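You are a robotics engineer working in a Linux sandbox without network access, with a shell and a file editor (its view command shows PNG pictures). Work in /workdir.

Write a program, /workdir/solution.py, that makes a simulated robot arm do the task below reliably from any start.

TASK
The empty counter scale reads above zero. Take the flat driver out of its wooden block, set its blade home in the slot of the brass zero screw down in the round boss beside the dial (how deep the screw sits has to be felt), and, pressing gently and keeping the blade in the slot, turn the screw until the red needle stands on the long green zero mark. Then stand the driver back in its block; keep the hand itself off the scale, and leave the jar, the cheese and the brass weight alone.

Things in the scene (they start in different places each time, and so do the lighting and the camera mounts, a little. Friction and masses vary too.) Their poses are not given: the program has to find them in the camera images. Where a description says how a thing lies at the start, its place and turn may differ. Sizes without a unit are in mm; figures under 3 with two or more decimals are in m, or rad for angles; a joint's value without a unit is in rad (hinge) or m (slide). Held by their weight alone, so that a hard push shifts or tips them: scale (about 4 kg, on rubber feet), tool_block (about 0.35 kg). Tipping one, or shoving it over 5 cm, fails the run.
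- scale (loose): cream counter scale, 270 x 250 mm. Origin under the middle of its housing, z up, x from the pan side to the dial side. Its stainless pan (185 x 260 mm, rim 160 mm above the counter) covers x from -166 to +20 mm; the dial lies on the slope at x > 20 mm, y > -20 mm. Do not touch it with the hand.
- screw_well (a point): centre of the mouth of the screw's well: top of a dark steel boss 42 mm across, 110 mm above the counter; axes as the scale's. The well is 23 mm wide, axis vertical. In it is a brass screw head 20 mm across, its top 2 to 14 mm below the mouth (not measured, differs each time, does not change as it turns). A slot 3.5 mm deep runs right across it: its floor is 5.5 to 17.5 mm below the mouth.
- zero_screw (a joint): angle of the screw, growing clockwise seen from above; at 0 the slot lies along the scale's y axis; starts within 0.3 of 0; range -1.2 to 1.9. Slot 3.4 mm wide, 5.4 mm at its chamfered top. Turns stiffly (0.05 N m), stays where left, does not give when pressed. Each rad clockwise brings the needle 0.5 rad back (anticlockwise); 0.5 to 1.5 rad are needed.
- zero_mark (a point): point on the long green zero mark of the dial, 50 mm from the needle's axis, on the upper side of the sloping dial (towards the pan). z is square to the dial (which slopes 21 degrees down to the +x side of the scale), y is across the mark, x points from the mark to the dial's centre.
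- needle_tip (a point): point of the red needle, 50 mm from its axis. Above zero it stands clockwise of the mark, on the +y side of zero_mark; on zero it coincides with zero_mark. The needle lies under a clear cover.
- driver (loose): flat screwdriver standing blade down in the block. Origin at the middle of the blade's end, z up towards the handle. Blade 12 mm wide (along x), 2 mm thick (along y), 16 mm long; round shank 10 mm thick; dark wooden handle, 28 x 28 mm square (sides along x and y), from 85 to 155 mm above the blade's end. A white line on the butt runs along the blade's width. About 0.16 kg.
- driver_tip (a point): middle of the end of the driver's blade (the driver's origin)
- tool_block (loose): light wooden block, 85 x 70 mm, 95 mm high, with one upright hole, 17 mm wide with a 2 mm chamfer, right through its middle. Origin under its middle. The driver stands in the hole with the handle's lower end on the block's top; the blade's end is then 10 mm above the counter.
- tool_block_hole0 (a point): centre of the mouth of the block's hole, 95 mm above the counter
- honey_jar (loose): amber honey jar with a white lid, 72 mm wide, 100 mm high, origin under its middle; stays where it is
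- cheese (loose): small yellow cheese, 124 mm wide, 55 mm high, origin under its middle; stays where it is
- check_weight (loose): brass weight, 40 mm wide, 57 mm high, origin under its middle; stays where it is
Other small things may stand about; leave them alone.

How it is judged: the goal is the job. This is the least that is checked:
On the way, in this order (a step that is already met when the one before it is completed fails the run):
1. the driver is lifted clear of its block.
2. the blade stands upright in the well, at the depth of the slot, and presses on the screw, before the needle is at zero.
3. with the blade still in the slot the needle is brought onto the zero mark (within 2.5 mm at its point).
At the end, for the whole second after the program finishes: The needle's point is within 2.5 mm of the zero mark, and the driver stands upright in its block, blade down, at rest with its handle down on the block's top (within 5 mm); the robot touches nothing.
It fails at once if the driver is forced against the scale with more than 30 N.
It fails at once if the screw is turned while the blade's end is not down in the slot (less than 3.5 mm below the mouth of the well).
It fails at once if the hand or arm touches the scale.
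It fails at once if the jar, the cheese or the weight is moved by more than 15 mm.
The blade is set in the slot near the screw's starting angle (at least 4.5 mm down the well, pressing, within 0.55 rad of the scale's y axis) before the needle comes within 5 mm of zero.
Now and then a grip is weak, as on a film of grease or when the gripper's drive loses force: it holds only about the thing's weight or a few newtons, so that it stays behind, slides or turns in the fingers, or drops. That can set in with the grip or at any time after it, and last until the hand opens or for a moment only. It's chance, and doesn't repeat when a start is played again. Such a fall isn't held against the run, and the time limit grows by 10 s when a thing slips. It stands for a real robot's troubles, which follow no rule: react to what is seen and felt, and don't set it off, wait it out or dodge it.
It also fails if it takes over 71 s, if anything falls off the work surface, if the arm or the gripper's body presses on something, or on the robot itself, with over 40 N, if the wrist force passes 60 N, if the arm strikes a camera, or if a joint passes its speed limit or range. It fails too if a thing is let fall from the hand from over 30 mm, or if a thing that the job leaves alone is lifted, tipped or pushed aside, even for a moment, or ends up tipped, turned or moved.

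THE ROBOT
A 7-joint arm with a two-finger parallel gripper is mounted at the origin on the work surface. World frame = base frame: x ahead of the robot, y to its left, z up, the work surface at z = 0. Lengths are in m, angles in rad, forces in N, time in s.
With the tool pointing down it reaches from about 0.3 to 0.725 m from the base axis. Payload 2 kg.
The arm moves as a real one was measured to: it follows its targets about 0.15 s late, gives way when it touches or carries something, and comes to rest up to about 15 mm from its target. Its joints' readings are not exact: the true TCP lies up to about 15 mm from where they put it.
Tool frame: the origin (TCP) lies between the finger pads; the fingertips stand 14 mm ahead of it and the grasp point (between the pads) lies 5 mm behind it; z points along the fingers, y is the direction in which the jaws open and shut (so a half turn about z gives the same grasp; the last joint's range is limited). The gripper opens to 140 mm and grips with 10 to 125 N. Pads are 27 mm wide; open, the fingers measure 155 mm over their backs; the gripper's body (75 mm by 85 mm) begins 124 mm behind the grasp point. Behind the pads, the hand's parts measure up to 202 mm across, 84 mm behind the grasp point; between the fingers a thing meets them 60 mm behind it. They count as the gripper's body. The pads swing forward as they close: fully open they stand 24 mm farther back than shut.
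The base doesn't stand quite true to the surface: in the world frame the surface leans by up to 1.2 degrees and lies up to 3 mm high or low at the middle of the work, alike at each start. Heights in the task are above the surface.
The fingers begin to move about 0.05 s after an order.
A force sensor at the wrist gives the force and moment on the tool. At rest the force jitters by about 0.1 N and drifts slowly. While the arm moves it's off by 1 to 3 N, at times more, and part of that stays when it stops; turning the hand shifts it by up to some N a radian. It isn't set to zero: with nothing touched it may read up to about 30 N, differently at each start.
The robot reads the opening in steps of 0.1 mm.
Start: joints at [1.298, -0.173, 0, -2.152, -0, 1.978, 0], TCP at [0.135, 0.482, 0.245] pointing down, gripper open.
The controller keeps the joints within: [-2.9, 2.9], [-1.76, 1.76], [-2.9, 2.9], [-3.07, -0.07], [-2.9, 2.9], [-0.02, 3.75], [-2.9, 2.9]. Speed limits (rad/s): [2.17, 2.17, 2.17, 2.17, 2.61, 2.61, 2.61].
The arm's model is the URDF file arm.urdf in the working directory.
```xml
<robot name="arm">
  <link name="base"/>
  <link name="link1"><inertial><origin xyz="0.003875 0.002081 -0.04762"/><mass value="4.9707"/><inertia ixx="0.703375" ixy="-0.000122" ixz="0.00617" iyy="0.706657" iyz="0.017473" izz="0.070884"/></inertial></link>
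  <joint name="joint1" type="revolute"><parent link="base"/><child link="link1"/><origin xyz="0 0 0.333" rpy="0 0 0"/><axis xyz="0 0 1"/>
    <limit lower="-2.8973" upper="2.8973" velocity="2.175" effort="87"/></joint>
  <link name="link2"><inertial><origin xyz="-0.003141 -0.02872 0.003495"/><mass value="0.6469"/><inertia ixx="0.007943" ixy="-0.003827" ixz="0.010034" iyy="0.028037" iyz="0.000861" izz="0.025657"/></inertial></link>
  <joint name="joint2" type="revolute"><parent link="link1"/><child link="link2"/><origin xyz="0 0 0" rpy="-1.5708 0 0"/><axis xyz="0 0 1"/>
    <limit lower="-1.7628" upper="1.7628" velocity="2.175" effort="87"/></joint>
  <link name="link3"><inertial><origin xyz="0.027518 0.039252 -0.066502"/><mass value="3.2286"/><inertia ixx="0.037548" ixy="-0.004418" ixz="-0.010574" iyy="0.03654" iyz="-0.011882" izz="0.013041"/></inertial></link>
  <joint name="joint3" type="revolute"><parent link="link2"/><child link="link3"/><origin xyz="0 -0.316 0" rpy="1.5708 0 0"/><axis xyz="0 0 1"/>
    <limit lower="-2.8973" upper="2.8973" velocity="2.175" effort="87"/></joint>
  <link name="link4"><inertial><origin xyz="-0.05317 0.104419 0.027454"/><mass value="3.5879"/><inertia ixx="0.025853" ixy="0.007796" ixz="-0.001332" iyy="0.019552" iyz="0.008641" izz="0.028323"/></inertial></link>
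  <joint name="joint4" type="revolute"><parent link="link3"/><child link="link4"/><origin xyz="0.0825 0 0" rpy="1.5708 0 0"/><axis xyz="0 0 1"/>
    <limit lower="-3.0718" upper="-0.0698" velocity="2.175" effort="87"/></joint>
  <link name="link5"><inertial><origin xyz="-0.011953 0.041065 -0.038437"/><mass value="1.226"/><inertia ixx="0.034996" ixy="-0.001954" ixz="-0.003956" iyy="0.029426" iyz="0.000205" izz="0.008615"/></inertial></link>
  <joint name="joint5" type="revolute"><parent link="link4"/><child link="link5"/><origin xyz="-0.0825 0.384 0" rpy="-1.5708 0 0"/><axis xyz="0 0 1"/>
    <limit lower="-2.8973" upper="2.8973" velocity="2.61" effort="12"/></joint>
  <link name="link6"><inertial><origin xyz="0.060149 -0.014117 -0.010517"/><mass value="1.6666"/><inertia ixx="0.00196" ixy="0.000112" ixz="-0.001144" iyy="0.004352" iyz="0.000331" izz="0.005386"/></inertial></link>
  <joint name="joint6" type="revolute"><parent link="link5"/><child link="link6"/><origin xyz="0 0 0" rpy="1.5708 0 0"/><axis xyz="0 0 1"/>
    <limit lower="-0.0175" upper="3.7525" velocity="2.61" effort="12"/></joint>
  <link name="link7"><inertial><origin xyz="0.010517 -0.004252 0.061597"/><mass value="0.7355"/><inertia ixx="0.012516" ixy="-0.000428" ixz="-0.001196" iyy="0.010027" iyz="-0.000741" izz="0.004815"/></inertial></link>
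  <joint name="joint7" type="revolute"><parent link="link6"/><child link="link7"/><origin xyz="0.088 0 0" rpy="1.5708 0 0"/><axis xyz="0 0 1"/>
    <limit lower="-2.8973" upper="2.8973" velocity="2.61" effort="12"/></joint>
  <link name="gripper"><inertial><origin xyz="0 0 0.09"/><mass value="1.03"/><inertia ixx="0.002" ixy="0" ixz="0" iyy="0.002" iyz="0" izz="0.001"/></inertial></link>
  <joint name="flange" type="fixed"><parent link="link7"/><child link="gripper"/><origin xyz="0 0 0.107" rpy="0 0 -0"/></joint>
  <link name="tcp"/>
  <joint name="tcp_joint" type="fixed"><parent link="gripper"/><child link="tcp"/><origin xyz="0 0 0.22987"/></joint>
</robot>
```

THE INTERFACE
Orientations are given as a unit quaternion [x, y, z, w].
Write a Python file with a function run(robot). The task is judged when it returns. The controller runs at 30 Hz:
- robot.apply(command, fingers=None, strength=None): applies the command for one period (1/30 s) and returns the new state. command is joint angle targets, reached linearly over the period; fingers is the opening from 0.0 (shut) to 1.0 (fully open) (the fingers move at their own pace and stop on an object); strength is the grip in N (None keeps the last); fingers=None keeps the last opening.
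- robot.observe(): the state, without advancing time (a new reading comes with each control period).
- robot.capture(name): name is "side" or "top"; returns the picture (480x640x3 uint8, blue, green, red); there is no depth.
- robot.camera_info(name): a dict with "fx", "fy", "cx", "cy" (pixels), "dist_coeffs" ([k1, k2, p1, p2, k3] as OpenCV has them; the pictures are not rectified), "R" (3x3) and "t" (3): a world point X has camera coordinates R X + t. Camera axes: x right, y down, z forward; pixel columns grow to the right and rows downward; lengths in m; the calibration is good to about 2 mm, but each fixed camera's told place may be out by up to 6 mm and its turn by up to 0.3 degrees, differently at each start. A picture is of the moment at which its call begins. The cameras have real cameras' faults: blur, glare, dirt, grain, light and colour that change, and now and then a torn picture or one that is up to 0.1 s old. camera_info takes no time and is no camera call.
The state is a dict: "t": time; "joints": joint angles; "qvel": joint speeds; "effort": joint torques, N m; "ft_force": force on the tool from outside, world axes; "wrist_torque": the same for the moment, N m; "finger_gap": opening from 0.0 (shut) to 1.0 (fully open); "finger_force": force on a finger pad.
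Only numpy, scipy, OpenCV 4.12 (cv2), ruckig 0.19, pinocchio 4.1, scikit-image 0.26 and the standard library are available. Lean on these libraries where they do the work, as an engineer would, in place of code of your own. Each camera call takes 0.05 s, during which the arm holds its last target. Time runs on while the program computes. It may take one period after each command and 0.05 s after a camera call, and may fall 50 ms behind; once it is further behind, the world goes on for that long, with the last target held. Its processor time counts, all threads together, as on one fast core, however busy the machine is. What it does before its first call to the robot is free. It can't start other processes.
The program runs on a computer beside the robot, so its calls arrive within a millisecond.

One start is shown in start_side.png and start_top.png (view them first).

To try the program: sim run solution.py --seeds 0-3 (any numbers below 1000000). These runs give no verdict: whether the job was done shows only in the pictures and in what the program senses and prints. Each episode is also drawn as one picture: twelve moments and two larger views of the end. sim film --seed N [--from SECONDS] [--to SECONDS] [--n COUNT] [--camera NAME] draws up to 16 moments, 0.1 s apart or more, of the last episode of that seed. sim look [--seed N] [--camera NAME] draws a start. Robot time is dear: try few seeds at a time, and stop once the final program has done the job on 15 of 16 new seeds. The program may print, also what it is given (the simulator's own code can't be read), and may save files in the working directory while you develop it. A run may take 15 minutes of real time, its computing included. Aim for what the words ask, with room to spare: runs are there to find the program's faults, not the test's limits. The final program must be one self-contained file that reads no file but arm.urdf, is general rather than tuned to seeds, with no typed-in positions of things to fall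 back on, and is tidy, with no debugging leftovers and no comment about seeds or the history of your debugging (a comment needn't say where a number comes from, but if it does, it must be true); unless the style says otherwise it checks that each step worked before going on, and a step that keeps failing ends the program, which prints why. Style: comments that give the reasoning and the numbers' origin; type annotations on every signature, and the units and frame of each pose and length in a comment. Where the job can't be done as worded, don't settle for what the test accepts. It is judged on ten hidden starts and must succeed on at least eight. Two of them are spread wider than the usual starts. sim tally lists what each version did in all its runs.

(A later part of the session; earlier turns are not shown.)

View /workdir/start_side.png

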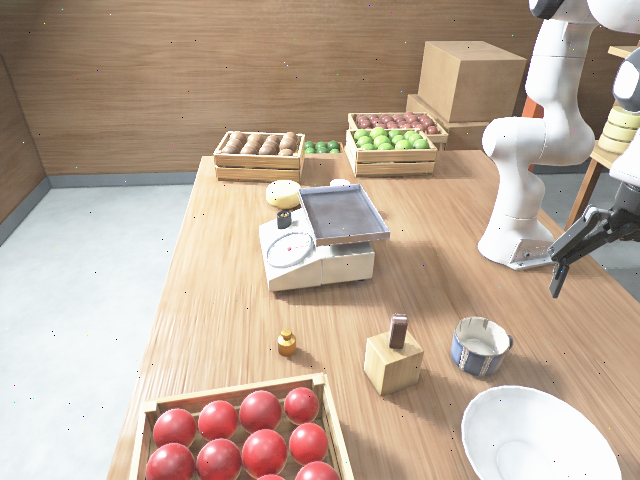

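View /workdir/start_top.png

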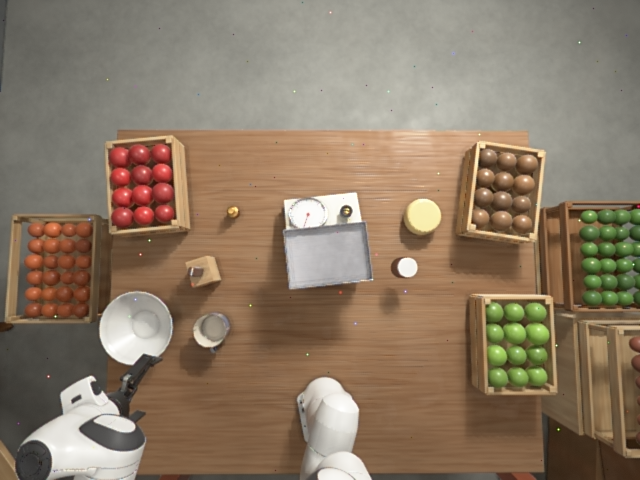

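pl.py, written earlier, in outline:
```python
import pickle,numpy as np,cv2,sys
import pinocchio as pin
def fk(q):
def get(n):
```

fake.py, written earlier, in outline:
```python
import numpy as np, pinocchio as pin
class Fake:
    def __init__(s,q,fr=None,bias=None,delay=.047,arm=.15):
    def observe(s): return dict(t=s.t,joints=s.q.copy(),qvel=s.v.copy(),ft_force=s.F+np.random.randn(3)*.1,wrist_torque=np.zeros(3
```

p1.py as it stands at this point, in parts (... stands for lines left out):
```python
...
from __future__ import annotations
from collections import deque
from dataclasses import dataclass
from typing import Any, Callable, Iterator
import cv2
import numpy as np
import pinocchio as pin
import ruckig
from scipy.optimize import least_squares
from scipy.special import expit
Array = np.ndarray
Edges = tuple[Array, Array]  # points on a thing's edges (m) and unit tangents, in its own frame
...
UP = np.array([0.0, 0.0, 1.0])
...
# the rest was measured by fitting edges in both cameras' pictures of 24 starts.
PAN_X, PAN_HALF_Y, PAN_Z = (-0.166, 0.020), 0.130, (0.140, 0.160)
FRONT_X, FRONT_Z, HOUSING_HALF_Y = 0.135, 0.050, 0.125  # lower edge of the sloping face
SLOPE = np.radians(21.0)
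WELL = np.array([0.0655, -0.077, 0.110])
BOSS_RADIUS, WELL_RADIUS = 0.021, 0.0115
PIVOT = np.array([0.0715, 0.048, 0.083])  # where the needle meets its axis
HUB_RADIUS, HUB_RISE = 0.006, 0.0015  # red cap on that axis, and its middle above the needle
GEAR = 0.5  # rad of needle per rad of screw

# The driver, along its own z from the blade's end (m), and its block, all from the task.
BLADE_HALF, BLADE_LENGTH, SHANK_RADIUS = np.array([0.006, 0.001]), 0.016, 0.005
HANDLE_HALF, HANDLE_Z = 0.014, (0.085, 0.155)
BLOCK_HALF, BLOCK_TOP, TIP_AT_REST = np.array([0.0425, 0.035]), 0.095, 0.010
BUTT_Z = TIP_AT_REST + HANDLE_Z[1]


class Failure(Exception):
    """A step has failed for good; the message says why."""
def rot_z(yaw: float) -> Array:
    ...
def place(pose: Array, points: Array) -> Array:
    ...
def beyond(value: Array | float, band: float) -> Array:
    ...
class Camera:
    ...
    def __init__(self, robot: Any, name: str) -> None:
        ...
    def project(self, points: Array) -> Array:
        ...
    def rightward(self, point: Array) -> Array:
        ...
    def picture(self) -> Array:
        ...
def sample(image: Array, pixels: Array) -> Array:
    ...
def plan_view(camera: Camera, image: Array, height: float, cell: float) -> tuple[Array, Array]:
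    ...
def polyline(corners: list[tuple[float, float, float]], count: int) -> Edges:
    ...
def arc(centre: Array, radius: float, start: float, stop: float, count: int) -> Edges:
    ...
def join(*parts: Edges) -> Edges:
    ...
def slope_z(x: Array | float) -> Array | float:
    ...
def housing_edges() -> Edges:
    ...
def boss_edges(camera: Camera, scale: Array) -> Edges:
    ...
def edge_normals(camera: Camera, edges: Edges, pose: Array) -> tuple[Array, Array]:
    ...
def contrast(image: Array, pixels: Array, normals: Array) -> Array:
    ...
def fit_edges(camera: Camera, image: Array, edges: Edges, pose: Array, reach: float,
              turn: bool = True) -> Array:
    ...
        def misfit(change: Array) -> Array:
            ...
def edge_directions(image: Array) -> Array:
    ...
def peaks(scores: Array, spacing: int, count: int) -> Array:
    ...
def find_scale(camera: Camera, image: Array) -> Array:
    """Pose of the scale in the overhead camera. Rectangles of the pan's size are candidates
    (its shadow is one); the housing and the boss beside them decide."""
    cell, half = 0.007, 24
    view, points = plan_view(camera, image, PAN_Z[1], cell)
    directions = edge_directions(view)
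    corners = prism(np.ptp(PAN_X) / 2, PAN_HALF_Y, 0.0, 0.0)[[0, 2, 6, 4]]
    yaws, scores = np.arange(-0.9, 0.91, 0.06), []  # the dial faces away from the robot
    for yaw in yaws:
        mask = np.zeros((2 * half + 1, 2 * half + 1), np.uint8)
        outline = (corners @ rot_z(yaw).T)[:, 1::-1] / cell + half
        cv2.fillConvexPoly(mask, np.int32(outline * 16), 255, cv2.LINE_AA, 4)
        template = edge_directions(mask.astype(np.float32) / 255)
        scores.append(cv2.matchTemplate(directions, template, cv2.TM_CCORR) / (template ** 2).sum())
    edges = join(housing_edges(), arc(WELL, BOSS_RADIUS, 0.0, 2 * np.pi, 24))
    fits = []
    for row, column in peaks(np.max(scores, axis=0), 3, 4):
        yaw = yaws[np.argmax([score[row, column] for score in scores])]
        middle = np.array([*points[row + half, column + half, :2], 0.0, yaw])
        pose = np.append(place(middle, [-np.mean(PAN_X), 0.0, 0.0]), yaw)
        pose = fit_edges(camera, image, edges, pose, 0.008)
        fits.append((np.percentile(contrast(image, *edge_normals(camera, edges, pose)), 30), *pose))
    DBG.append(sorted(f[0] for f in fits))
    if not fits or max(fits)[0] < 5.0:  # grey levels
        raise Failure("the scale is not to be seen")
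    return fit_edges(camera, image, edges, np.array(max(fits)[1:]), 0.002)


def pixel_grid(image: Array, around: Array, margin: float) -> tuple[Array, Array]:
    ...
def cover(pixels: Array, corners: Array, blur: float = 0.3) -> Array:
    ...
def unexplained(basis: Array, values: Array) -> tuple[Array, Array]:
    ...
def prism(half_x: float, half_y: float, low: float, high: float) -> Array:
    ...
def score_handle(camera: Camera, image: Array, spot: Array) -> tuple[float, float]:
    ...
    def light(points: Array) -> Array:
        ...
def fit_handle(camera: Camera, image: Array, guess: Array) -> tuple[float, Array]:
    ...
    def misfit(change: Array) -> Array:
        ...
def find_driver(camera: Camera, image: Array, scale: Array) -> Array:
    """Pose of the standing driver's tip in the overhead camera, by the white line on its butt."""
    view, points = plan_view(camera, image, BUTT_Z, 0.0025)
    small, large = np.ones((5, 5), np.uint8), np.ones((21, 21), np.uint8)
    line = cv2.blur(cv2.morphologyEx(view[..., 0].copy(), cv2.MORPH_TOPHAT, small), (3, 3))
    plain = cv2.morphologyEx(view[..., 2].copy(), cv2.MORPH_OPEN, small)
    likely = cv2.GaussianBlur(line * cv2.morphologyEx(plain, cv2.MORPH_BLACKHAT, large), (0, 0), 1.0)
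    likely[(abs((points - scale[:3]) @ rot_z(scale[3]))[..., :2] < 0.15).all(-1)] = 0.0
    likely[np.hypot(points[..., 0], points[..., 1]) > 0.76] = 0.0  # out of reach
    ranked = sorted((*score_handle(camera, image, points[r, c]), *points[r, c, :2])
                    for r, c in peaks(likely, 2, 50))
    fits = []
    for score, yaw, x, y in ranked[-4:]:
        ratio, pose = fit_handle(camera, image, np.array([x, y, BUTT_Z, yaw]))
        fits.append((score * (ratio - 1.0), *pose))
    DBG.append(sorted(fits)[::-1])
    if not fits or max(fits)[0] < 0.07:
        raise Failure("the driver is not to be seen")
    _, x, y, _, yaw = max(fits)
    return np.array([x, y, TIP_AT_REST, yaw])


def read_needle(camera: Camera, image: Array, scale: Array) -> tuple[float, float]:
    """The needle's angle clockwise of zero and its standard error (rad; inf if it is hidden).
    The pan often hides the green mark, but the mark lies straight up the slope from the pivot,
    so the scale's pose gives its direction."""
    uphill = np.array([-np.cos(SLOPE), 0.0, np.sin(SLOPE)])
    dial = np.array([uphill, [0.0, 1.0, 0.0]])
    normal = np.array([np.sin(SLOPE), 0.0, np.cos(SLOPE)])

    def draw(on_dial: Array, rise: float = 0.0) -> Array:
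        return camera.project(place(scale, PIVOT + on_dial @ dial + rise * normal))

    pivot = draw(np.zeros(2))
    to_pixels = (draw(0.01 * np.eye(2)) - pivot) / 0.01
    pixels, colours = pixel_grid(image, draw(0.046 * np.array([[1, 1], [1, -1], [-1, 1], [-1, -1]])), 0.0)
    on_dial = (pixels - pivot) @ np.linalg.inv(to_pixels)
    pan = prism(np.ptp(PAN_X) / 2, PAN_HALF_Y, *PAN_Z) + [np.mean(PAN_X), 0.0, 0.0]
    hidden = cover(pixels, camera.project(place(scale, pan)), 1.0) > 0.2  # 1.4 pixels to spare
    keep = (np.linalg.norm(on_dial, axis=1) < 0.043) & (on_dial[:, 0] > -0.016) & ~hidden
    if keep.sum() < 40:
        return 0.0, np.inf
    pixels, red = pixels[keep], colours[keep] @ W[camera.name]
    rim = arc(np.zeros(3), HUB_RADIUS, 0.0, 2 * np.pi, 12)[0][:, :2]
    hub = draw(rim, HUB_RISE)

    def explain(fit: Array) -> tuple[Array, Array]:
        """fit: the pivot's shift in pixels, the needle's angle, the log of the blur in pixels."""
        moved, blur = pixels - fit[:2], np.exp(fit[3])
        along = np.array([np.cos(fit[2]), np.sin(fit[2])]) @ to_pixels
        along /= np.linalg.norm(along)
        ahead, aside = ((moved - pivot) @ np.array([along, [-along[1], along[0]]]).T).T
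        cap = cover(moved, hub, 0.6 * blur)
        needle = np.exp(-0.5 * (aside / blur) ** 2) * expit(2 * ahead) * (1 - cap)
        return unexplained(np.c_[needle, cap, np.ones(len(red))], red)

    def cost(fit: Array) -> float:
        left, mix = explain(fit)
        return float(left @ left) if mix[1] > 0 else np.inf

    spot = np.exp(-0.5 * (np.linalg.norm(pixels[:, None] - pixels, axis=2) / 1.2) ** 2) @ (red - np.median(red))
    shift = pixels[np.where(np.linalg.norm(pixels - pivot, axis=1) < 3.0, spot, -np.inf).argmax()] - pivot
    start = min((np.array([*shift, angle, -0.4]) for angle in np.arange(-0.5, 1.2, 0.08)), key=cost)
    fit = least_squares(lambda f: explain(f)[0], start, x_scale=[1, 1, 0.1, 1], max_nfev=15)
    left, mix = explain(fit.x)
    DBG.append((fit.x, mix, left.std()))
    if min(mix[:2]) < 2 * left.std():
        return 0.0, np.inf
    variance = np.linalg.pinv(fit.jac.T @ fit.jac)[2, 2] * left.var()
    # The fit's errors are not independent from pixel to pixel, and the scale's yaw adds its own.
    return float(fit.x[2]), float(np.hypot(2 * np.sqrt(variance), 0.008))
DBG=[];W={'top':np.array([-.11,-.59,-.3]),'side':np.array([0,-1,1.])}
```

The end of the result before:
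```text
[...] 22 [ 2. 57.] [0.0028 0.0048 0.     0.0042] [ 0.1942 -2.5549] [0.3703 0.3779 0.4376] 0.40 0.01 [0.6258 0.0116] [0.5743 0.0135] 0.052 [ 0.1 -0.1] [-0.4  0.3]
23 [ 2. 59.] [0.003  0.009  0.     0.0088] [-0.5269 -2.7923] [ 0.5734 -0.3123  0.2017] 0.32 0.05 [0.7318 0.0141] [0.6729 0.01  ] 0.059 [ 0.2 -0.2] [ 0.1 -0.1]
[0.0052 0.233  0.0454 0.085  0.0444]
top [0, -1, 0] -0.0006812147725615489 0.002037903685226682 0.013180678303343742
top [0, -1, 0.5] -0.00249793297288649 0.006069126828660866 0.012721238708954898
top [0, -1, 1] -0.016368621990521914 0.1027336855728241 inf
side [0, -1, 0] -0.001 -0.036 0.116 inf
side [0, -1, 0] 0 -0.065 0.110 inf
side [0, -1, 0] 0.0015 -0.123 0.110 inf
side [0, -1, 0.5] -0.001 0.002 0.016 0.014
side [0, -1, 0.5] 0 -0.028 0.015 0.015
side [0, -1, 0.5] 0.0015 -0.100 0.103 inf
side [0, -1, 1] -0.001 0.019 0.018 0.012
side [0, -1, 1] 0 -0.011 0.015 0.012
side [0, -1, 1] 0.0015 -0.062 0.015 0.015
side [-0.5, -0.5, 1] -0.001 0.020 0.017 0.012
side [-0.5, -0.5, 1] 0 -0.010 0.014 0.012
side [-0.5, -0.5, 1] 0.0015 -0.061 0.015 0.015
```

```bash
cd /workdir; export OMP_NUM_THREADS=1 OPENBLAS_NUM_THREADS=1; python3 - <<'E'
s=open('p1.py').read()
s=s.replace("DBG=[];W={'top':np.array([-.11,-.59,-.3]),'side':np.array([0,-1,1.])}\n","")
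s=''.join(l for l in s.splitlines(True) if 'DBG.append' not in l)
s=s.replace("colours[keep] @ W[camera.name]","colours[keep] @ NEEDLE_TINT[camera.name]")
s=s.replace("HUB_RADIUS, HUB_RISE = 0.006, 0.0015  # red cap on that axis, and its middle above the needle","HUB_RADIUS = 0.006  # red cap on that axis")
s=s.replace("GEAR = 0.5  # rad of needle per rad of screw\n","""GEAR = 0.5  # rad of needle per rad of screw
# Mix of blue, green and red in which the needle stands out. The top camera smears colour, so
# it goes by darkness; in the side camera, redness tells the needle from shadows.
NEEDLE_TINT = {"top": np.array([0.0, -1.0, 0.0]), "side": np.array([-0.5, -0.5, 1.0])}
""")
s=s.replace("    normal = np.array([np.sin(SLOPE), 0.0, np.cos(SLOPE)])\n","").replace("def draw(on_dial: Array, rise: float = 0.0)","def draw(on_dial: Array)").replace(" + rise * normal","").replace("draw(rim, HUB_RISE)","draw(rim)")
open('p1.py','w').write(s)
E
cat > p2.py <<'E'


@dataclass
class Sighting:
    """Where the held driver is seen, less where it was expected. One camera gives no depth."""

    right: float  # the tip, along Camera.rightward (m)
    up: float  # the tip, upward (m); a tip that is farther off looks higher too
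    lean: float  # the handle, to the right of the tip (rad)


def sight_driver(camera: Camera, image: Array, empty: Array, expected: pin.SE3) -> Sighting | None:
    """Find the held driver near `expected` (its frame in the world) by what it hides of `empty`,
    a picture of the scene without it. None if it is not there."""
    right = camera.rightward(expected.translation)
    away = np.cross(UP, right)
    ring = arc(np.zeros(3), SHANK_RADIUS, 0.0, 2 * np.pi, 8)[0]
    parts = (prism(*BLADE_HALF, 0.0, BLADE_LENGTH),
             np.vstack([ring + BLADE_LENGTH * UP, ring + HANDLE_Z[0] * UP]),
             prism(HANDLE_HALF - 0.001, HANDLE_HALF - 0.001, *HANDLE_Z))  # its corners are rounded

    def draw(fit: Array, points: Array) -> Array:
        """fit: the fields of a Sighting."""
        turned = np.asarray(points) @ (pin.exp3(fit[2] * away) @ expected.rotation).T
        return camera.project(expected.translation + fit[0] * right + fit[1] * UP + turned)

    def covers(fit: Array, pixels: Array) -> tuple[Array, Array, Array]:
        blade, shank, handle = (cover(pixels, draw(fit, part)) for part in parts)
        return blade * (1 - shank), shank * (1 - handle), handle

    # From below the tip to the handle's lower end; the fingers hide what is higher.
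    frame = np.array([side * 0.024 * (right @ expected.rotation) + z * UP
                      for side in (-1, 1) for z in (-0.008, 0.090)])
    window, _ = pixel_grid(image, draw(np.zeros(3), frame), 0.0)
    (left, top), (width, height) = window[0], window[-1] - window[0] + 1
    reach = 20  # pixels: the cameras' and the arm's errors, and a slide in the fingers
    area = np.s_[max(top - reach, 0):top + height + reach, max(left - reach, 0):left + width + reach]
    change = np.log((image[area] + 10.0) / (empty[area] + 10.0))
    change = np.tanh(np.linalg.norm(change - np.median(change, axis=(0, 1)), axis=2) / 0.4)
    matches = []
    for lean in np.arange(-0.2, 0.21, 0.05):
        template = sum(covers(np.array([0.0, 0.0, lean]), window)).reshape(height, width)
        _, score, _, corner = cv2.minMaxLoc(
            cv2.matchTemplate(change, template.astype(np.float32), cv2.TM_CCOEFF_NORMED))
        matches.append((score, lean, corner[0] + area[1].start - left, corner[1] + area[0].start - top))
    score, lean, *shift = max(matches)
    if score < 0.45:
        return None
    origin = np.zeros(3)
    to_pixels = np.array([draw(0.01 * axis, origin) - draw(origin, origin) for axis in np.eye(3)[:2]]) / 0.01
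    start = np.append(shift @ np.linalg.inv(to_pixels), lean)

    pixels, colours = pixel_grid(image, draw(start, frame), 0.0)
    behind = empty[pixels[:, 1], pixels[:, 0]]
    # The arm shades the scene, so the ground's brightness may vary down the window.
    rows = np.interp(pixels[:, 1], pixels[[0, -1], 1], [0.0, 3.0])
    bands = np.clip(1 - abs(rows[:, None] - np.arange(4)), 0.0, None)

    def misfit(fit: Array) -> Array:
        blade, shank, handle = covers(fit, pixels)
        tip, butt = draw(fit, np.array([origin, 0.1 * UP]))
        across = (pixels - tip) @ ((butt - tip)[::-1] * [1, -1]) / np.linalg.norm(butt - tip)
        driver = np.c_[blade, shank, shank * across, handle, handle * across]
        ground = (1 - blade - shank - handle)[:, None] * bands
        return np.concatenate([unexplained(np.c_[driver, ground * behind[:, k:k + 1]], colours[:, k])[0]
                               for k in range(3)])

    fit = least_squares(misfit, start, x_scale=[0.001, 0.001, 0.02], max_nfev=10, xtol=1e-3, ftol=1e-3)
    return Sighting(*fit.x)


# ---------------------------------------------------------------------------------- moving

DT = 1 / 30
# The arm is a soft spring about its target, with dry friction in every joint. These were fitted
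# to its logged efforts: a spring and damper per joint (N m/rad, N m s/rad), another pair at the
# flange (N/m and N m/rad; N s/m and N m s/rad), the friction and its typical offset (N m).
JOINT_SPRING = np.array([40.0, 30.0, 50.0, 25.0, 35.0, 25.0, 10.0])
JOINT_DAMPER = np.array([6.0, 6.0, 5.0, 6.0, 3.0, 2.2, 1.1])
FLANGE_SPRING, FLANGE_DAMPER = np.repeat([750.0, 15.0], 3), np.repeat([36.0, 2.0], 3)
FRICTION = np.array([1.0, 1.7, 1.05, 0.72, 0.8, 0.84, 0.37])
FRICTION_OFFSET = np.array([0.6, -1.4, 0.3, 0.5, 0.0, 0.07, 0.0])
STEERED = [0, 1, 3, 4, 5, 6]  # joint 3 stays put, so a pose always has the same joint errors
FULL_GAP = 0.140
POINTING_DOWN = np.diag([1.0, -1.0, -1.0])


class Arm:
    """Steers an upright frame fixed in the hand: the TCP at first, later the driver's tip.
    Its poses are in the world as the joint readings have it."""

    def __init__(self, robot: Any) -> None:
        self.model = pin.buildModelFromUrdf("arm.urdf")
        self.data = self.model.createData()
        self.tcp, self.flange = self.model.getFrameId("tcp"), self.model.getFrameId("gripper")
        self.robot = robot
        self.state = robot.observe()
        self.command = np.array(self.state["joints"])
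        self.plan = deque([self.command] * 3, maxlen=3)  # the last joint angles aimed at
        self.sliding = np.zeros(7)  # -1 to 1: which way each joint is pushed over its friction
        self.offset = FRICTION_OFFSET.copy()
        self.gap, self.strength = FULL_GAP, 20.0
        self.wrenches: deque[Array] = deque(maxlen=6)
        self.zero = np.zeros(6)
        self.pose = np.zeros(4)  # the pose aimed at
        self.set_tool(pin.SE3(POINTING_DOWN, np.zeros(3)))

    def frame(self, joints: Array | None = None) -> pin.SE3:
        """The steered frame in the world, at `joints` or else at the joints' readings."""
        pin.framesForwardKinematics(self.model, self.data, self.state["joints"] if joints is None else joints)
        return self.data.oMf[self.tcp] * self.tool

    def where(self, joints: Array | None = None) -> Array:
        """The same as a pose, with the yaw taken within half a turn of the one aimed at."""
        frame = self.frame(joints)
        heading = rot_z(-self.pose[3]) @ frame.rotation[:, 0]
        return np.append(frame.translation, self.pose[3] + np.arctan2(heading[1], heading[0]))

    def set_tool(self, tool: pin.SE3) -> None:
        """Steer the frame `tool` (given in the TCP's frame) from now on; it is eased upright."""
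        self.tool = tool
        self.pose = self.where(self.plan[-1])
        self.tilt = pin.log3(self.frame(self.plan[-1]).rotation @ rot_z(-self.pose[3]))

    def jacobian(self, joints: Array, frame: int) -> Array:
        """6 x 7 Jacobian of a frame of the model, in world axes."""
        return pin.computeFrameJacobian(self.model, self.data, joints, frame, pin.LOCAL_WORLD_ALIGNED)

    def solve(self) -> Array:
        """Joint angles for the pose aimed at, by Newton steps from the last ones."""
        goal = pin.SE3(pin.exp3(self.tilt) @ rot_z(self.pose[3]), self.pose[:3]) * self.tool.inverse()
        joints = self.plan[-1].copy()
        for _ in range(2):
            now = self.frame(joints) * self.tool.inverse()
            error = np.r_[goal.translation - now.translation, pin.log3(goal.rotation @ now.rotation.T)]
            jacobian = self.jacobian(joints, self.tcp)[:, STEERED]
            joints[STEERED] += np.linalg.solve(jacobian.T @ jacobian + 1e-5 * np.eye(6), jacobian.T @ error)
        if abs(joints - self.plan[-1]).max() > 2.0 * DT:  # rad/s, under every joint's limit
            raise Failure("the way leads out of the arm's reach")
        return joints

    def send(self) -> None:
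        """Repeat the last command for one period, so that the arm keeps quite still."""
        self.state = self.robot.apply(self.command, self.gap / FULL_GAP, self.strength)
        self.wrenches.append(np.r_[self.state["ft_force"], self.state["wrist_torque"]])

    def step(self, pressing: bool = False) -> None:
        """Track `pose` for one period. The target is set off by just what overcomes friction,
        damping and inertia; gains were tuned on a model with the fitted constants. While
        `pressing`, falling short in z is what makes the force, so it does not count as error."""
        self.tilt = self.tilt * max(0.0, 1 - 0.3 * DT / (np.linalg.norm(self.tilt) + 1e-9))
        joints = self.solve()
        speed = (joints - self.plan[-1]) / DT
        acceleration = (joints - 2 * self.plan[-1] + self.plan[-2]) / DT ** 2
        error = (self.plan[0] + self.plan[1]) / 2 - self.state["joints"]  # commands act late
        self.plan.append(joints)
        if pressing:
            jacobian = self.jacobian(joints, self.tcp)
            error[STEERED] -= np.linalg.solve(jacobian[:, STEERED], np.eye(6)[2]) * (jacobian[2] @ error)
        jacobian = self.jacobian(joints, self.flange)
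        spring = np.diag(JOINT_SPRING) + jacobian.T @ (FLANGE_SPRING[:, None] * jacobian)
        damper = np.diag(JOINT_DAMPER) + jacobian.T @ (FLANGE_DAMPER[:, None] * jacobian)
        self.sliding = np.clip(self.sliding + (speed * DT + 0.5 * beyond(error, 4.5e-4)) / 5e-4, -1, 1)
        if abs(speed).max() < 0.35:  # in quick moves the error is mostly lag, not offset
            self.offset += 2.0 * DT * spring @ np.clip(error, -0.006, 0.006)
        torque = 0.9 * FRICTION * self.sliding + self.offset + 0.85 * damper @ speed
        if not pressing:
            inertia = pin.crba(self.model, self.data, joints)
            inertia = np.triu(inertia) + np.triu(inertia, 1).T + 0.1 * np.eye(7)
            torque += 0.8 * inertia @ np.clip(acceleration, -6.0, 6.0)
        self.command = joints + 0.33 * np.clip(error, -0.01, 0.01) + np.linalg.solve(spring, torque)
        self.send()

    def wrench(self, periods: int = 2) -> Array:
        """Force (N) and moment (N m) on the tool since the last tare, in world axes."""
        return np.mean(list(self.wrenches)[-periods:], axis=0) - self.zero

    def tare(self) -> None:
        """Take the last few readings as zero. The sensor's offset wanders with every move."""
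        self.zero = np.mean(self.wrenches, axis=0)

    def path(self, goal: Array, speed: float, acceleration: float) -> Iterator[Array]:
        """Poses, one a period, on a smooth straight way to the pose `goal` (m/s, m/s^2)."""
        request, trajectory = ruckig.InputParameter(4), ruckig.Trajectory(4)
        request.current_position, request.target_position = list(self.pose), list(goal)
        request.max_velocity = [speed] * 3 + [1.5]
        request.max_acceleration = [acceleration] * 3 + [4.0]
        request.max_jerk = [5.0] * 3 + [20.0]
        request.synchronization = ruckig.Synchronization.Phase
        ruckig.Ruckig(4).calculate(request, trajectory)
        for time in np.arange(DT, trajectory.duration + DT, DT):
            yield np.array(trajectory.at_time(min(time, trajectory.duration))[0])

    def move(self, goal: Array, speed: float = 0.35, acceleration: float = 0.8, guard: float = 15.0) -> bool:
        """Go to the pose `goal`. Stops and returns False if the force changes by `guard` N."""
        before = self.wrench(6)[:3]
        for self.pose in self.path(goal, speed, acceleration):
            self.step()
            if np.linalg.norm(self.wrench()[:3] - before) > guard:
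                self.let_be()
                return False
        return True

    def let_be(self) -> None:
        """Aim at where the arm is now, which takes the load off whatever it leans on."""
        self.pose = self.where()
        self.plan.extend([self.command] * 0)
        for _ in range(3):
            goal, self.pose = self.pose, self.where(self.plan[-1])
            self.pose = goal
            self.plan.append(self.solve_far())

    def settle(self, tolerance: float = 0.001, least: float = 0.2) -> None:
        """Wait `least` s, then until the arm rests within `tolerance` m of its aim (1 s at most)."""
        close = 0
        for period in range(30):
            self.step()
            close = close + 1 if np.linalg.norm(self.where()[:3] - self.pose[:3]) < tolerance else 0
            if close >= 3 and period * DT >= least:
                return

    def wait(self, seconds: float) -> None:
        """Keep still."""
        for _ in range(round(seconds / DT)):
            self.send()

    def press(self, force: float, give: float = 0.0, speed: float = 0.015) -> None:
        """One period of bearing down with `force` N, sinking no faster than `speed` m/s, and
        yielding sideways by `give` m/s per N. The arm's spring is about 1 N/mm, so the gain of
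        4 mm/s per N settles in a quarter of a second, which its delay allows."""
        felt = self.wrench()[:3]
        self.pose[2] += DT * np.clip(0.004 * (felt[2] - force), -speed, 0.03)
        self.pose[:2] += DT * np.clip(give * beyond(felt[:2], 1.0), -0.015, 0.015)
        self.step(pressing=True)

    def feel_down(self, floor: float, speed: float, force: float = 1.5, give: float = 0.0) -> bool:
        """Sink at `speed` m/s until something bears `force` N (True) or to z = `floor` (m)."""
        rate = 0.0
        while self.pose[2] > floor:
            rate = min(rate + 0.2 * DT, speed)
            self.pose[2] -= rate * DT
            self.pose[:2] += DT * np.clip(give * beyond(self.wrench()[:2], 0.6), -0.015, 0.015)
            self.step()
            if self.wrench()[2] > force:
                self.let_be()
                return True
        return False
E
python3 - <<'E'
s=open('/workdir/p2.py').read()
a=s.index('        self.pose = self.where()\n        self.plan.extend');b=s.index('    def settle')
s=s[:a]+'''        self.pose = self.where()
        self.plan.extend([self.solve()] * 3)

'''+s[b:]
s=s.replace('''        if abs(joints - self.plan[-1]).max() > 2.0 * DT:  # rad/s, under every joint's limit
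            raise Failure("the way leads out of the arm's reach")
''','').replace('''        speed = (joints - self.plan[-1]) / DT
''','''        speed = (joints - self.plan[-1]) / DT
        if abs(speed).max() > 2.1:  # rad/s, under every joint's limit
            raise Failure("the way leads out of the arm's reach")
''')
open('/workdir/p2.py','w').write(s)
E
cat > p3.py <<'E'


# ---------------------------------------------------------------------------------- the job

GRIP_Z = BUTT_Z - 0.031  # TCP height: the fingertips reach 45 mm down the 70 mm handle
GRIP_FORCE = 70.0
TRAVEL_Z = 0.200  # the tip, 40 mm over the pan, the highest thing on the counter
HOVER_Z = WELL[2] + 0.025  # the tip, clear of the boss in the side camera's view
PLAY = 0.118  # the blade turns this far each way in the slot: (3.4 - 2) mm over its 12 mm


class Job:
    """The steps of the task and what they learn for one another."""

    def __init__(self, robot: Any) -> None:
        self.arm = Arm(robot)
        self.top, self.side = Camera(robot, "top"), Camera(robot, "side")

    def say(self, text: str) -> None:
        """Report progress."""
        print(f"{self.arm.state['t']:5.1f} s  {text}")

    def survey(self) -> None:
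        """Find the scale, the driver and the needle while the arm is still out of the way."""
        above, beside = self.top.picture(), self.side.picture()
        self.scale_top = find_scale(self.top, above)
        self.stand = find_driver(self.top, above, self.scale_top)
        # Each camera is off in its own way, so each gets its own pose of the scale.
        edges = join(housing_edges(), boss_edges(self.side, self.scale_top))
        rough = fit_edges(self.side, beside, edges, self.scale_top, 0.026)
        self.scale_side = fit_edges(self.side, beside, edges, rough, 0.002)
        boss = fit_edges(self.side, beside, boss_edges(self.side, self.scale_side), self.scale_side, 0.002, turn=False)
        self.well_seen = place(boss, WELL)
        readings = np.array([read_needle(self.top, above, self.scale_top), read_needle(self.side, beside, self.scale_side)])
        if np.isinf(readings[:, 1]).all():
            raise Failure("the needle is not to be seen")
        self.needle = np.average(readings[:, 0], weights=readings[:, 1] ** -2)
        # The background for sighting the driver: this picture with the standing handle painted out.
        stand = self.stand + np.append(rough[:3] - self.scale_top[:3], 0.0)
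        outline = self.side.project(place(stand, prism(0.021, 0.021, HANDLE_Z[0], HANDLE_Z[1] + 0.005)))
        mask = cv2.fillConvexPoly(np.zeros(beside.shape[:2], np.uint8), cv2.convexHull(np.int32(outline.round())), 1)
        self.empty = cv2.inpaint(beside.astype(np.uint8), mask, 2, cv2.INPAINT_TELEA).astype(np.float32)
        self.arm.wait(0.2)
        self.say(f"scale at {self.scale_top.round(3)}, driver at {self.stand.round(3)}, needle {readings.round(3).ravel()}")

    def go(self, goal: Array, speed: float = 0.35, acceleration: float = 0.8) -> None:
        """A move through free space, on which nothing should be met."""
        if not self.arm.move(np.asarray(goal, float), speed, acceleration):
            raise Failure("something is in the way")

    def feel_handle(self) -> Array:
        """Close the jaws slowly until one meets the handle, and return where its middle is
        (world x, y in m) along the jaws' line. A push of 2 N would tip the block, so the hand
        must be centred before it grips."""
        arm = self.arm
        arm.wait(0.2)
        arm.tare()
        opening, here = arm.gap, arm.where()
        jaws = rot_z(here[3])[:, 1]
        while arm.gap > 0.018:
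            arm.gap -= 0.045 * DT
            arm.send()
            if arm.state["finger_force"] > 0.03:
                room = max(arm.state["finger_gap"] * FULL_GAP / 2 - HANDLE_HALF, 0.0)
                arm.gap = arm.state["finger_gap"] * FULL_GAP + 0.006
                arm.send()
                # Half a newton shows better as a moment about the wrist than as a force.
                side = np.sign(np.cross(UP, arm.wrench()[3:]) @ jaws)
                self.say(f"handle {side * room * 1e3:.1f} {arm.wrench().round(2)}")
                return here[:2] + side * room * jaws[:2]
        raise Failure("the jaws do not find the handle")

    def grip(self) -> None:
        """Centre the hand on the standing handle by touch, along each of its sides, and grip."""
        arm = self.arm
        x, y, _, yaw = self.stand
        arm.gap = 0.084  # 28 mm to spare on each side, for the camera's and the arm's errors
        self.go([x, y, BUTT_Z + 0.06, yaw + np.pi / 2])
        arm.settle(0.003, 0.1)
        if not arm.move(np.array([x, y, GRIP_Z, yaw + np.pi / 2]), 0.12, 0.5, guard=6.0):
            raise Failure("the fingers came down on something")
        arm.settle(0.002)
        middle = self.feel_handle()
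        arm.gap = 0.076
        self.go([*middle, GRIP_Z, yaw], 0.05, 0.2)
        arm.settle()
        middle = self.feel_handle()
        self.go([*middle, GRIP_Z, yaw], 0.05, 0.2)
        arm.settle(0.0007)
        arm.tare()
        self.close()
        self.say(f"gripped {(middle - self.stand[:2]) * 1e3} {arm.wrench().round(2)}")
        arm.set_tool(pin.SE3(POINTING_DOWN, (arm.where()[2] - TIP_AT_REST) * UP))
        self.hole = arm.where()

    def close(self) -> None:
        """Shut the jaws on the handle, gently first, so that it can square itself between them."""
        arm = self.arm
        arm.gap, arm.strength = 0.0, 15.0
        arm.wait(0.3)
        arm.strength = GRIP_FORCE
        arm.wait(0.2)
        if not self.holding():
            raise Failure("the jaws did not close on the handle's flats")

    def holding(self) -> bool:
        """Whether the jaws stand a handle's width apart; the pads give by about 2 mm."""
        return 0.022 < self.arm.state["finger_gap"] * FULL_GAP < 0.031

    def sight(self) -> Sighting:
        """Come to rest and look at the held driver."""
        self.arm.settle(0.002)
        self.arm.wait(0.1)  # a picture may be this old
        frame = self.arm.frame()
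        seen = sight_driver(self.side, self.side.picture(), self.empty, frame)
        self.say(f"{seen} {self.arm.wrench(6).round(2)}")
        if seen is None:
            raise Failure("the driver is not to be seen in the hand")
        return seen

    def adjust_tool(self, along: float, up: float, lean: float) -> None:
        """The tip is `along` m further along the blade's width and `up` m higher in the hand than
        thought, and the driver leans by `lean` rad that way. The jaws allow nothing else."""
        self.arm.set_tool(self.arm.tool * pin.SE3(pin.exp3(np.array([0.0, lean, 0.0])), np.array([along, 0.0, up])))

    def lift(self) -> None:
        """Draw the driver straight out of its block and note how it looks there."""
        arm = self.arm
        self.go([*self.hole[:2], TRAVEL_Z, self.hole[3]], 0.15, 0.3)
        self.over_block = self.sight()
        self.tool_over_block = arm.tool

    def approach(self) -> Array:
        """Point at travel height (world, m) from which to go down to the well. The arm reaches
        less far when high, so it lies nearer the base if the well is far out."""
        well = place(self.scale_top, WELL)[:2]
        return np.append(well * min(1.0, 0.67 / np.linalg.norm(well)), TRAVEL_Z)

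    def find_well(self) -> None:
        """Find the mouth of the well in the arm's own coordinates, and the tip in the hand."""
        arm = self.arm
        hover = np.append(place(self.scale_top, WELL)[:2], HOVER_Z)
        right = self.side.rightward(self.well_seen)
        face_on = np.arctan2(-right[1], -right[0])
        self.go([*self.approach(), face_on])
        self.go([*hover, face_on], 0.12, 0.5)
        broad = self.sight()
        tip = arm.where()[:3]
        self.go([*hover, face_on + np.pi / 2])
        narrow = self.sight()
        # Edge on, the jaws keep the driver on the hand's axis, so what is off is the arm or the
        # camera. What is off besides when face on is the driver's seat in the hand.
        self.adjust_tool(narrow.right - broad.right, 0.0, narrow.lean - broad.lean)
        # The error from the arm's world to the camera's is now known but for its part along the
        # line of sight. Touching the boss's rim gives the height, and so that part.
        error = narrow.right * right + broad.up * UP
        ray = tip + error - self.side.position
        well = self.well_seen - (error - ray * error[2] / ray[2])
        self.yaw_slot = (self.scale_top[3] + self.scale_side[3]) / 2 + np.pi / 2
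        rim = well[:2] + (BOSS_RADIUS + WELL_RADIUS) / 2 * right[:2]
        self.go([*rim, WELL[2] + 0.016, self.yaw_slot + 0.5], 0.1, 0.3)
        arm.settle(0.002)
        arm.tare()
        if not arm.feel_down(WELL[2] - 0.02, 0.02):
            raise Failure("the blade does not find the boss")
        for _ in range(6):
            arm.press(2.0)
        rise = WELL[2] - arm.where()[2]
        self.well = self.well_seen - (error + ray * (rise - error[2]) / ray[2])
        self.say(f"well {(self.well - place(self.scale_top, WELL)) * 1e3} first {(well - self.well) * 1e3}")

    def seat(self) -> None:
        """Land the blade on the screw's head, then turn and sway it until it drops in the slot."""
        arm = self.arm
        self.go([*arm.pose[:2], self.well[2] + 0.005, arm.pose[3]], 0.05, 0.3)
        self.go([*self.well[:2], self.well[2] + 0.004, self.yaw_slot + 0.5], 0.05, 0.2)
        arm.settle(0.0007)
        arm.tare()
        if not arm.feel_down(self.well[2] - 0.022, 0.015):
            raise Failure("the blade does not find the screw")
        for _ in range(8):
            arm.press(2.5)
        head = arm.where()[2]
        self.say(f"head {(self.well[2] - head) * 1e3:.1f}")
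        for rate, sway in ((-0.3, 0.0015), (0.3, 0.0035)):
            for period in range(round(0.95 / 0.3 / DT)):
                sunk = head - arm.where()[2]
                if sunk > 0.002:
                    arm.pose[:2] = arm.where()[:2]
                    for _ in range(10):
                        arm.press(5.0, 0.004)
                    self.floor = arm.where()[2]
                    self.say(f"seated {(head - self.floor) * 1e3:.1f} {(arm.where()[:2] - self.well[:2]) * 1e3} {arm.where()[3] - self.yaw_slot:.2f}")
                    return
                arm.pose[3] += rate * DT
                arm.pose[:2] = self.well[:2] + sway * np.sin(2 * np.pi * 1.2 * period * DT) * rot_z(arm.pose[3])[:2, 1]
                arm.press(2.5)
        raise Failure("the blade does not find the slot")

    def twist(self, yaw: float) -> None:
        """Turn the seated blade to `yaw`, pressing gently and following the screw sideways."""
        arm = self.arm
        while abs(yaw - arm.pose[3]) > 1e-6:
            left = yaw - arm.pose[3]
            arm.pose[3] += np.sign(left) * min(abs(left), DT * np.clip(4 * abs(left), 0.1, 0.6))
            arm.press(5.0, 0.004)
        for _ in range(6):
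            arm.press(5.0, 0.004)

    def turn(self) -> None:
        """Turn the screw in stages, reading the needle after each."""
        arm = self.arm
        zero = arm.where()[3] - 0.05 - self.needle / GEAR
        estimates = []
        for left in (self.needle / 2, 0.08, 0.0):
            self.twist(zero + left / GEAR - PLAY)
            slot = arm.where()[3] + PLAY
            angle, error = read_needle(self.side, self.side.picture(), self.scale_side)
            estimates.append((slot - angle / GEAR, error ** -2))
            zero = np.average([e[0] for e in estimates], weights=[e[1] for e in estimates])
            self.say(f"needle {angle:.3f} +- {error:.3f} zero {estimates[-1][0]:.3f} z {(arm.where()[2] - self.floor) * 1e3:.1f} {arm.wrench(6).round(2)}")
        self.twist(arm.pose[3] + PLAY)

    def withdraw(self) -> None:
        """Lift the blade straight out of the well and carry the driver to above its block."""
        arm = self.arm
        arm.let_be()
        self.go([*arm.pose[:2], HOVER_Z, arm.pose[3]], 0.08, 0.3)
        self.go([*self.approach(), arm.pose[3]], 0.2, 0.6)
        arm.set_tool(self.tool_over_block)
        self.go([*self.hole[:2], TRAVEL_Z, self.hole[3]])

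    def put_back(self) -> None:
        """Lower the driver into its hole and let go."""
        arm = self.arm
        seen = self.sight()
        self.say(f"top needle {read_needle(self.top, self.top.picture(), self.scale_top)}")
        self.go([*self.hole[:2], BLOCK_TOP + 0.012, self.hole[3]], 0.15, 0.5)
        arm.settle()
        arm.tare()
        arm.feel_down(BLOCK_TOP - 0.025, 0.025, 2.0, 0.006) or arm.feel_down(-0.01, 0.04, 2.5, 0.006)
        self.say(f"down at {arm.where() - self.hole} {arm.wrench().round(2)}")
        if arm.where()[2] > 0.03:
            raise Failure("the driver does not go into its hole")
        arm.gap = 0.055
        arm.wait(0.4)
        self.go(arm.pose + 0.08 * np.eye(4)[2], 0.15, 0.5)


def run(robot: Any) -> None:
    """Do the job; if a step cannot be done, stop and say why."""
    job = Job(robot)
    try:
        job.survey()
        job.grip()
        job.lift()
        job.find_well()
        job.seat()
        job.turn()
        job.withdraw()
        job.put_back()
    except Failure as failure:
        job.say(f"giving up: {failure}")
E
cat > mk.sh <<'E'
cat p1.py p2.py p3.py > solution.py
(cat solution.py; cat rec.py; cat <<'F'
_run=run
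def run(robot):
    r=Rec(robot)
    try: _run(r)
    finally: r.save()
F
) > dev.py
E
sh mk.sh; cat > t4.py <<'E'
from solution import *
import pickle,time
from pl import get,plot
from fake import Fake
d,A=get(19)
class R:
    def camera_info(s,c):return d['info'][c]
    def capture(s,c):return s.im
r=R();cam=Camera(r,'side');r.im=d['pics'][0][2];bg=cam.picture()
arm=Arm(Fake(A['joints'][0]));arm.set_tool(pin.SE3(POINTING_DOWN,.128*UP))
for k in(12,14):
    r.im=d['pics'][k][2];t=time.time();print(sight_driver(cam,cam.picture(),bg,arm.frame(A['joints'][d['pics'][k][3]-1])),time.time()-t)
f=Fake(A['joints'][0]);arm=Arm(f);arm.wait(.2);arm.move(np.array([.6,-.05,.24,1.5]));arm.settle();arm.tare();f.floor=.225;L=[]
ap=f.apply
def a2(*a):
    s=ap(*a);L.append([s['t'],*s['ft_force'],*(arm.where()[:3]-[.6,-.05,.225])*1e3]);return s
f.apply=a2
print(arm.feel_down(.2,.015))
for i in range(15):arm.press(2.5)
for i in range(90):
    arm.pose[0]=.6+.0015*np.sin(i*DT*7.5);arm.press(2.5)
    if i==60:f.floor-=.0035
for i in range(40):arm.press(5)
L=np.array(L);plot(L[:,0],[('F',L[:,1:4]),('p',L[:,4:],(-5,5))],H=300)
E
python3 t4.py
```

View /workdir/pics/p.png

```text
Sighting(right=np.float64(-0.014077676542574089), up=np.float64(-0.013098773604444112), lean=np.float64(0.028157917099902164)) 0.11847066879272461
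Sighting(right=np.float64(-0.01749811416613846), up=np.float64(-0.01000130163163436), lean=np.float64(0.022181939433102506)) 0.04922366142272949
True
```

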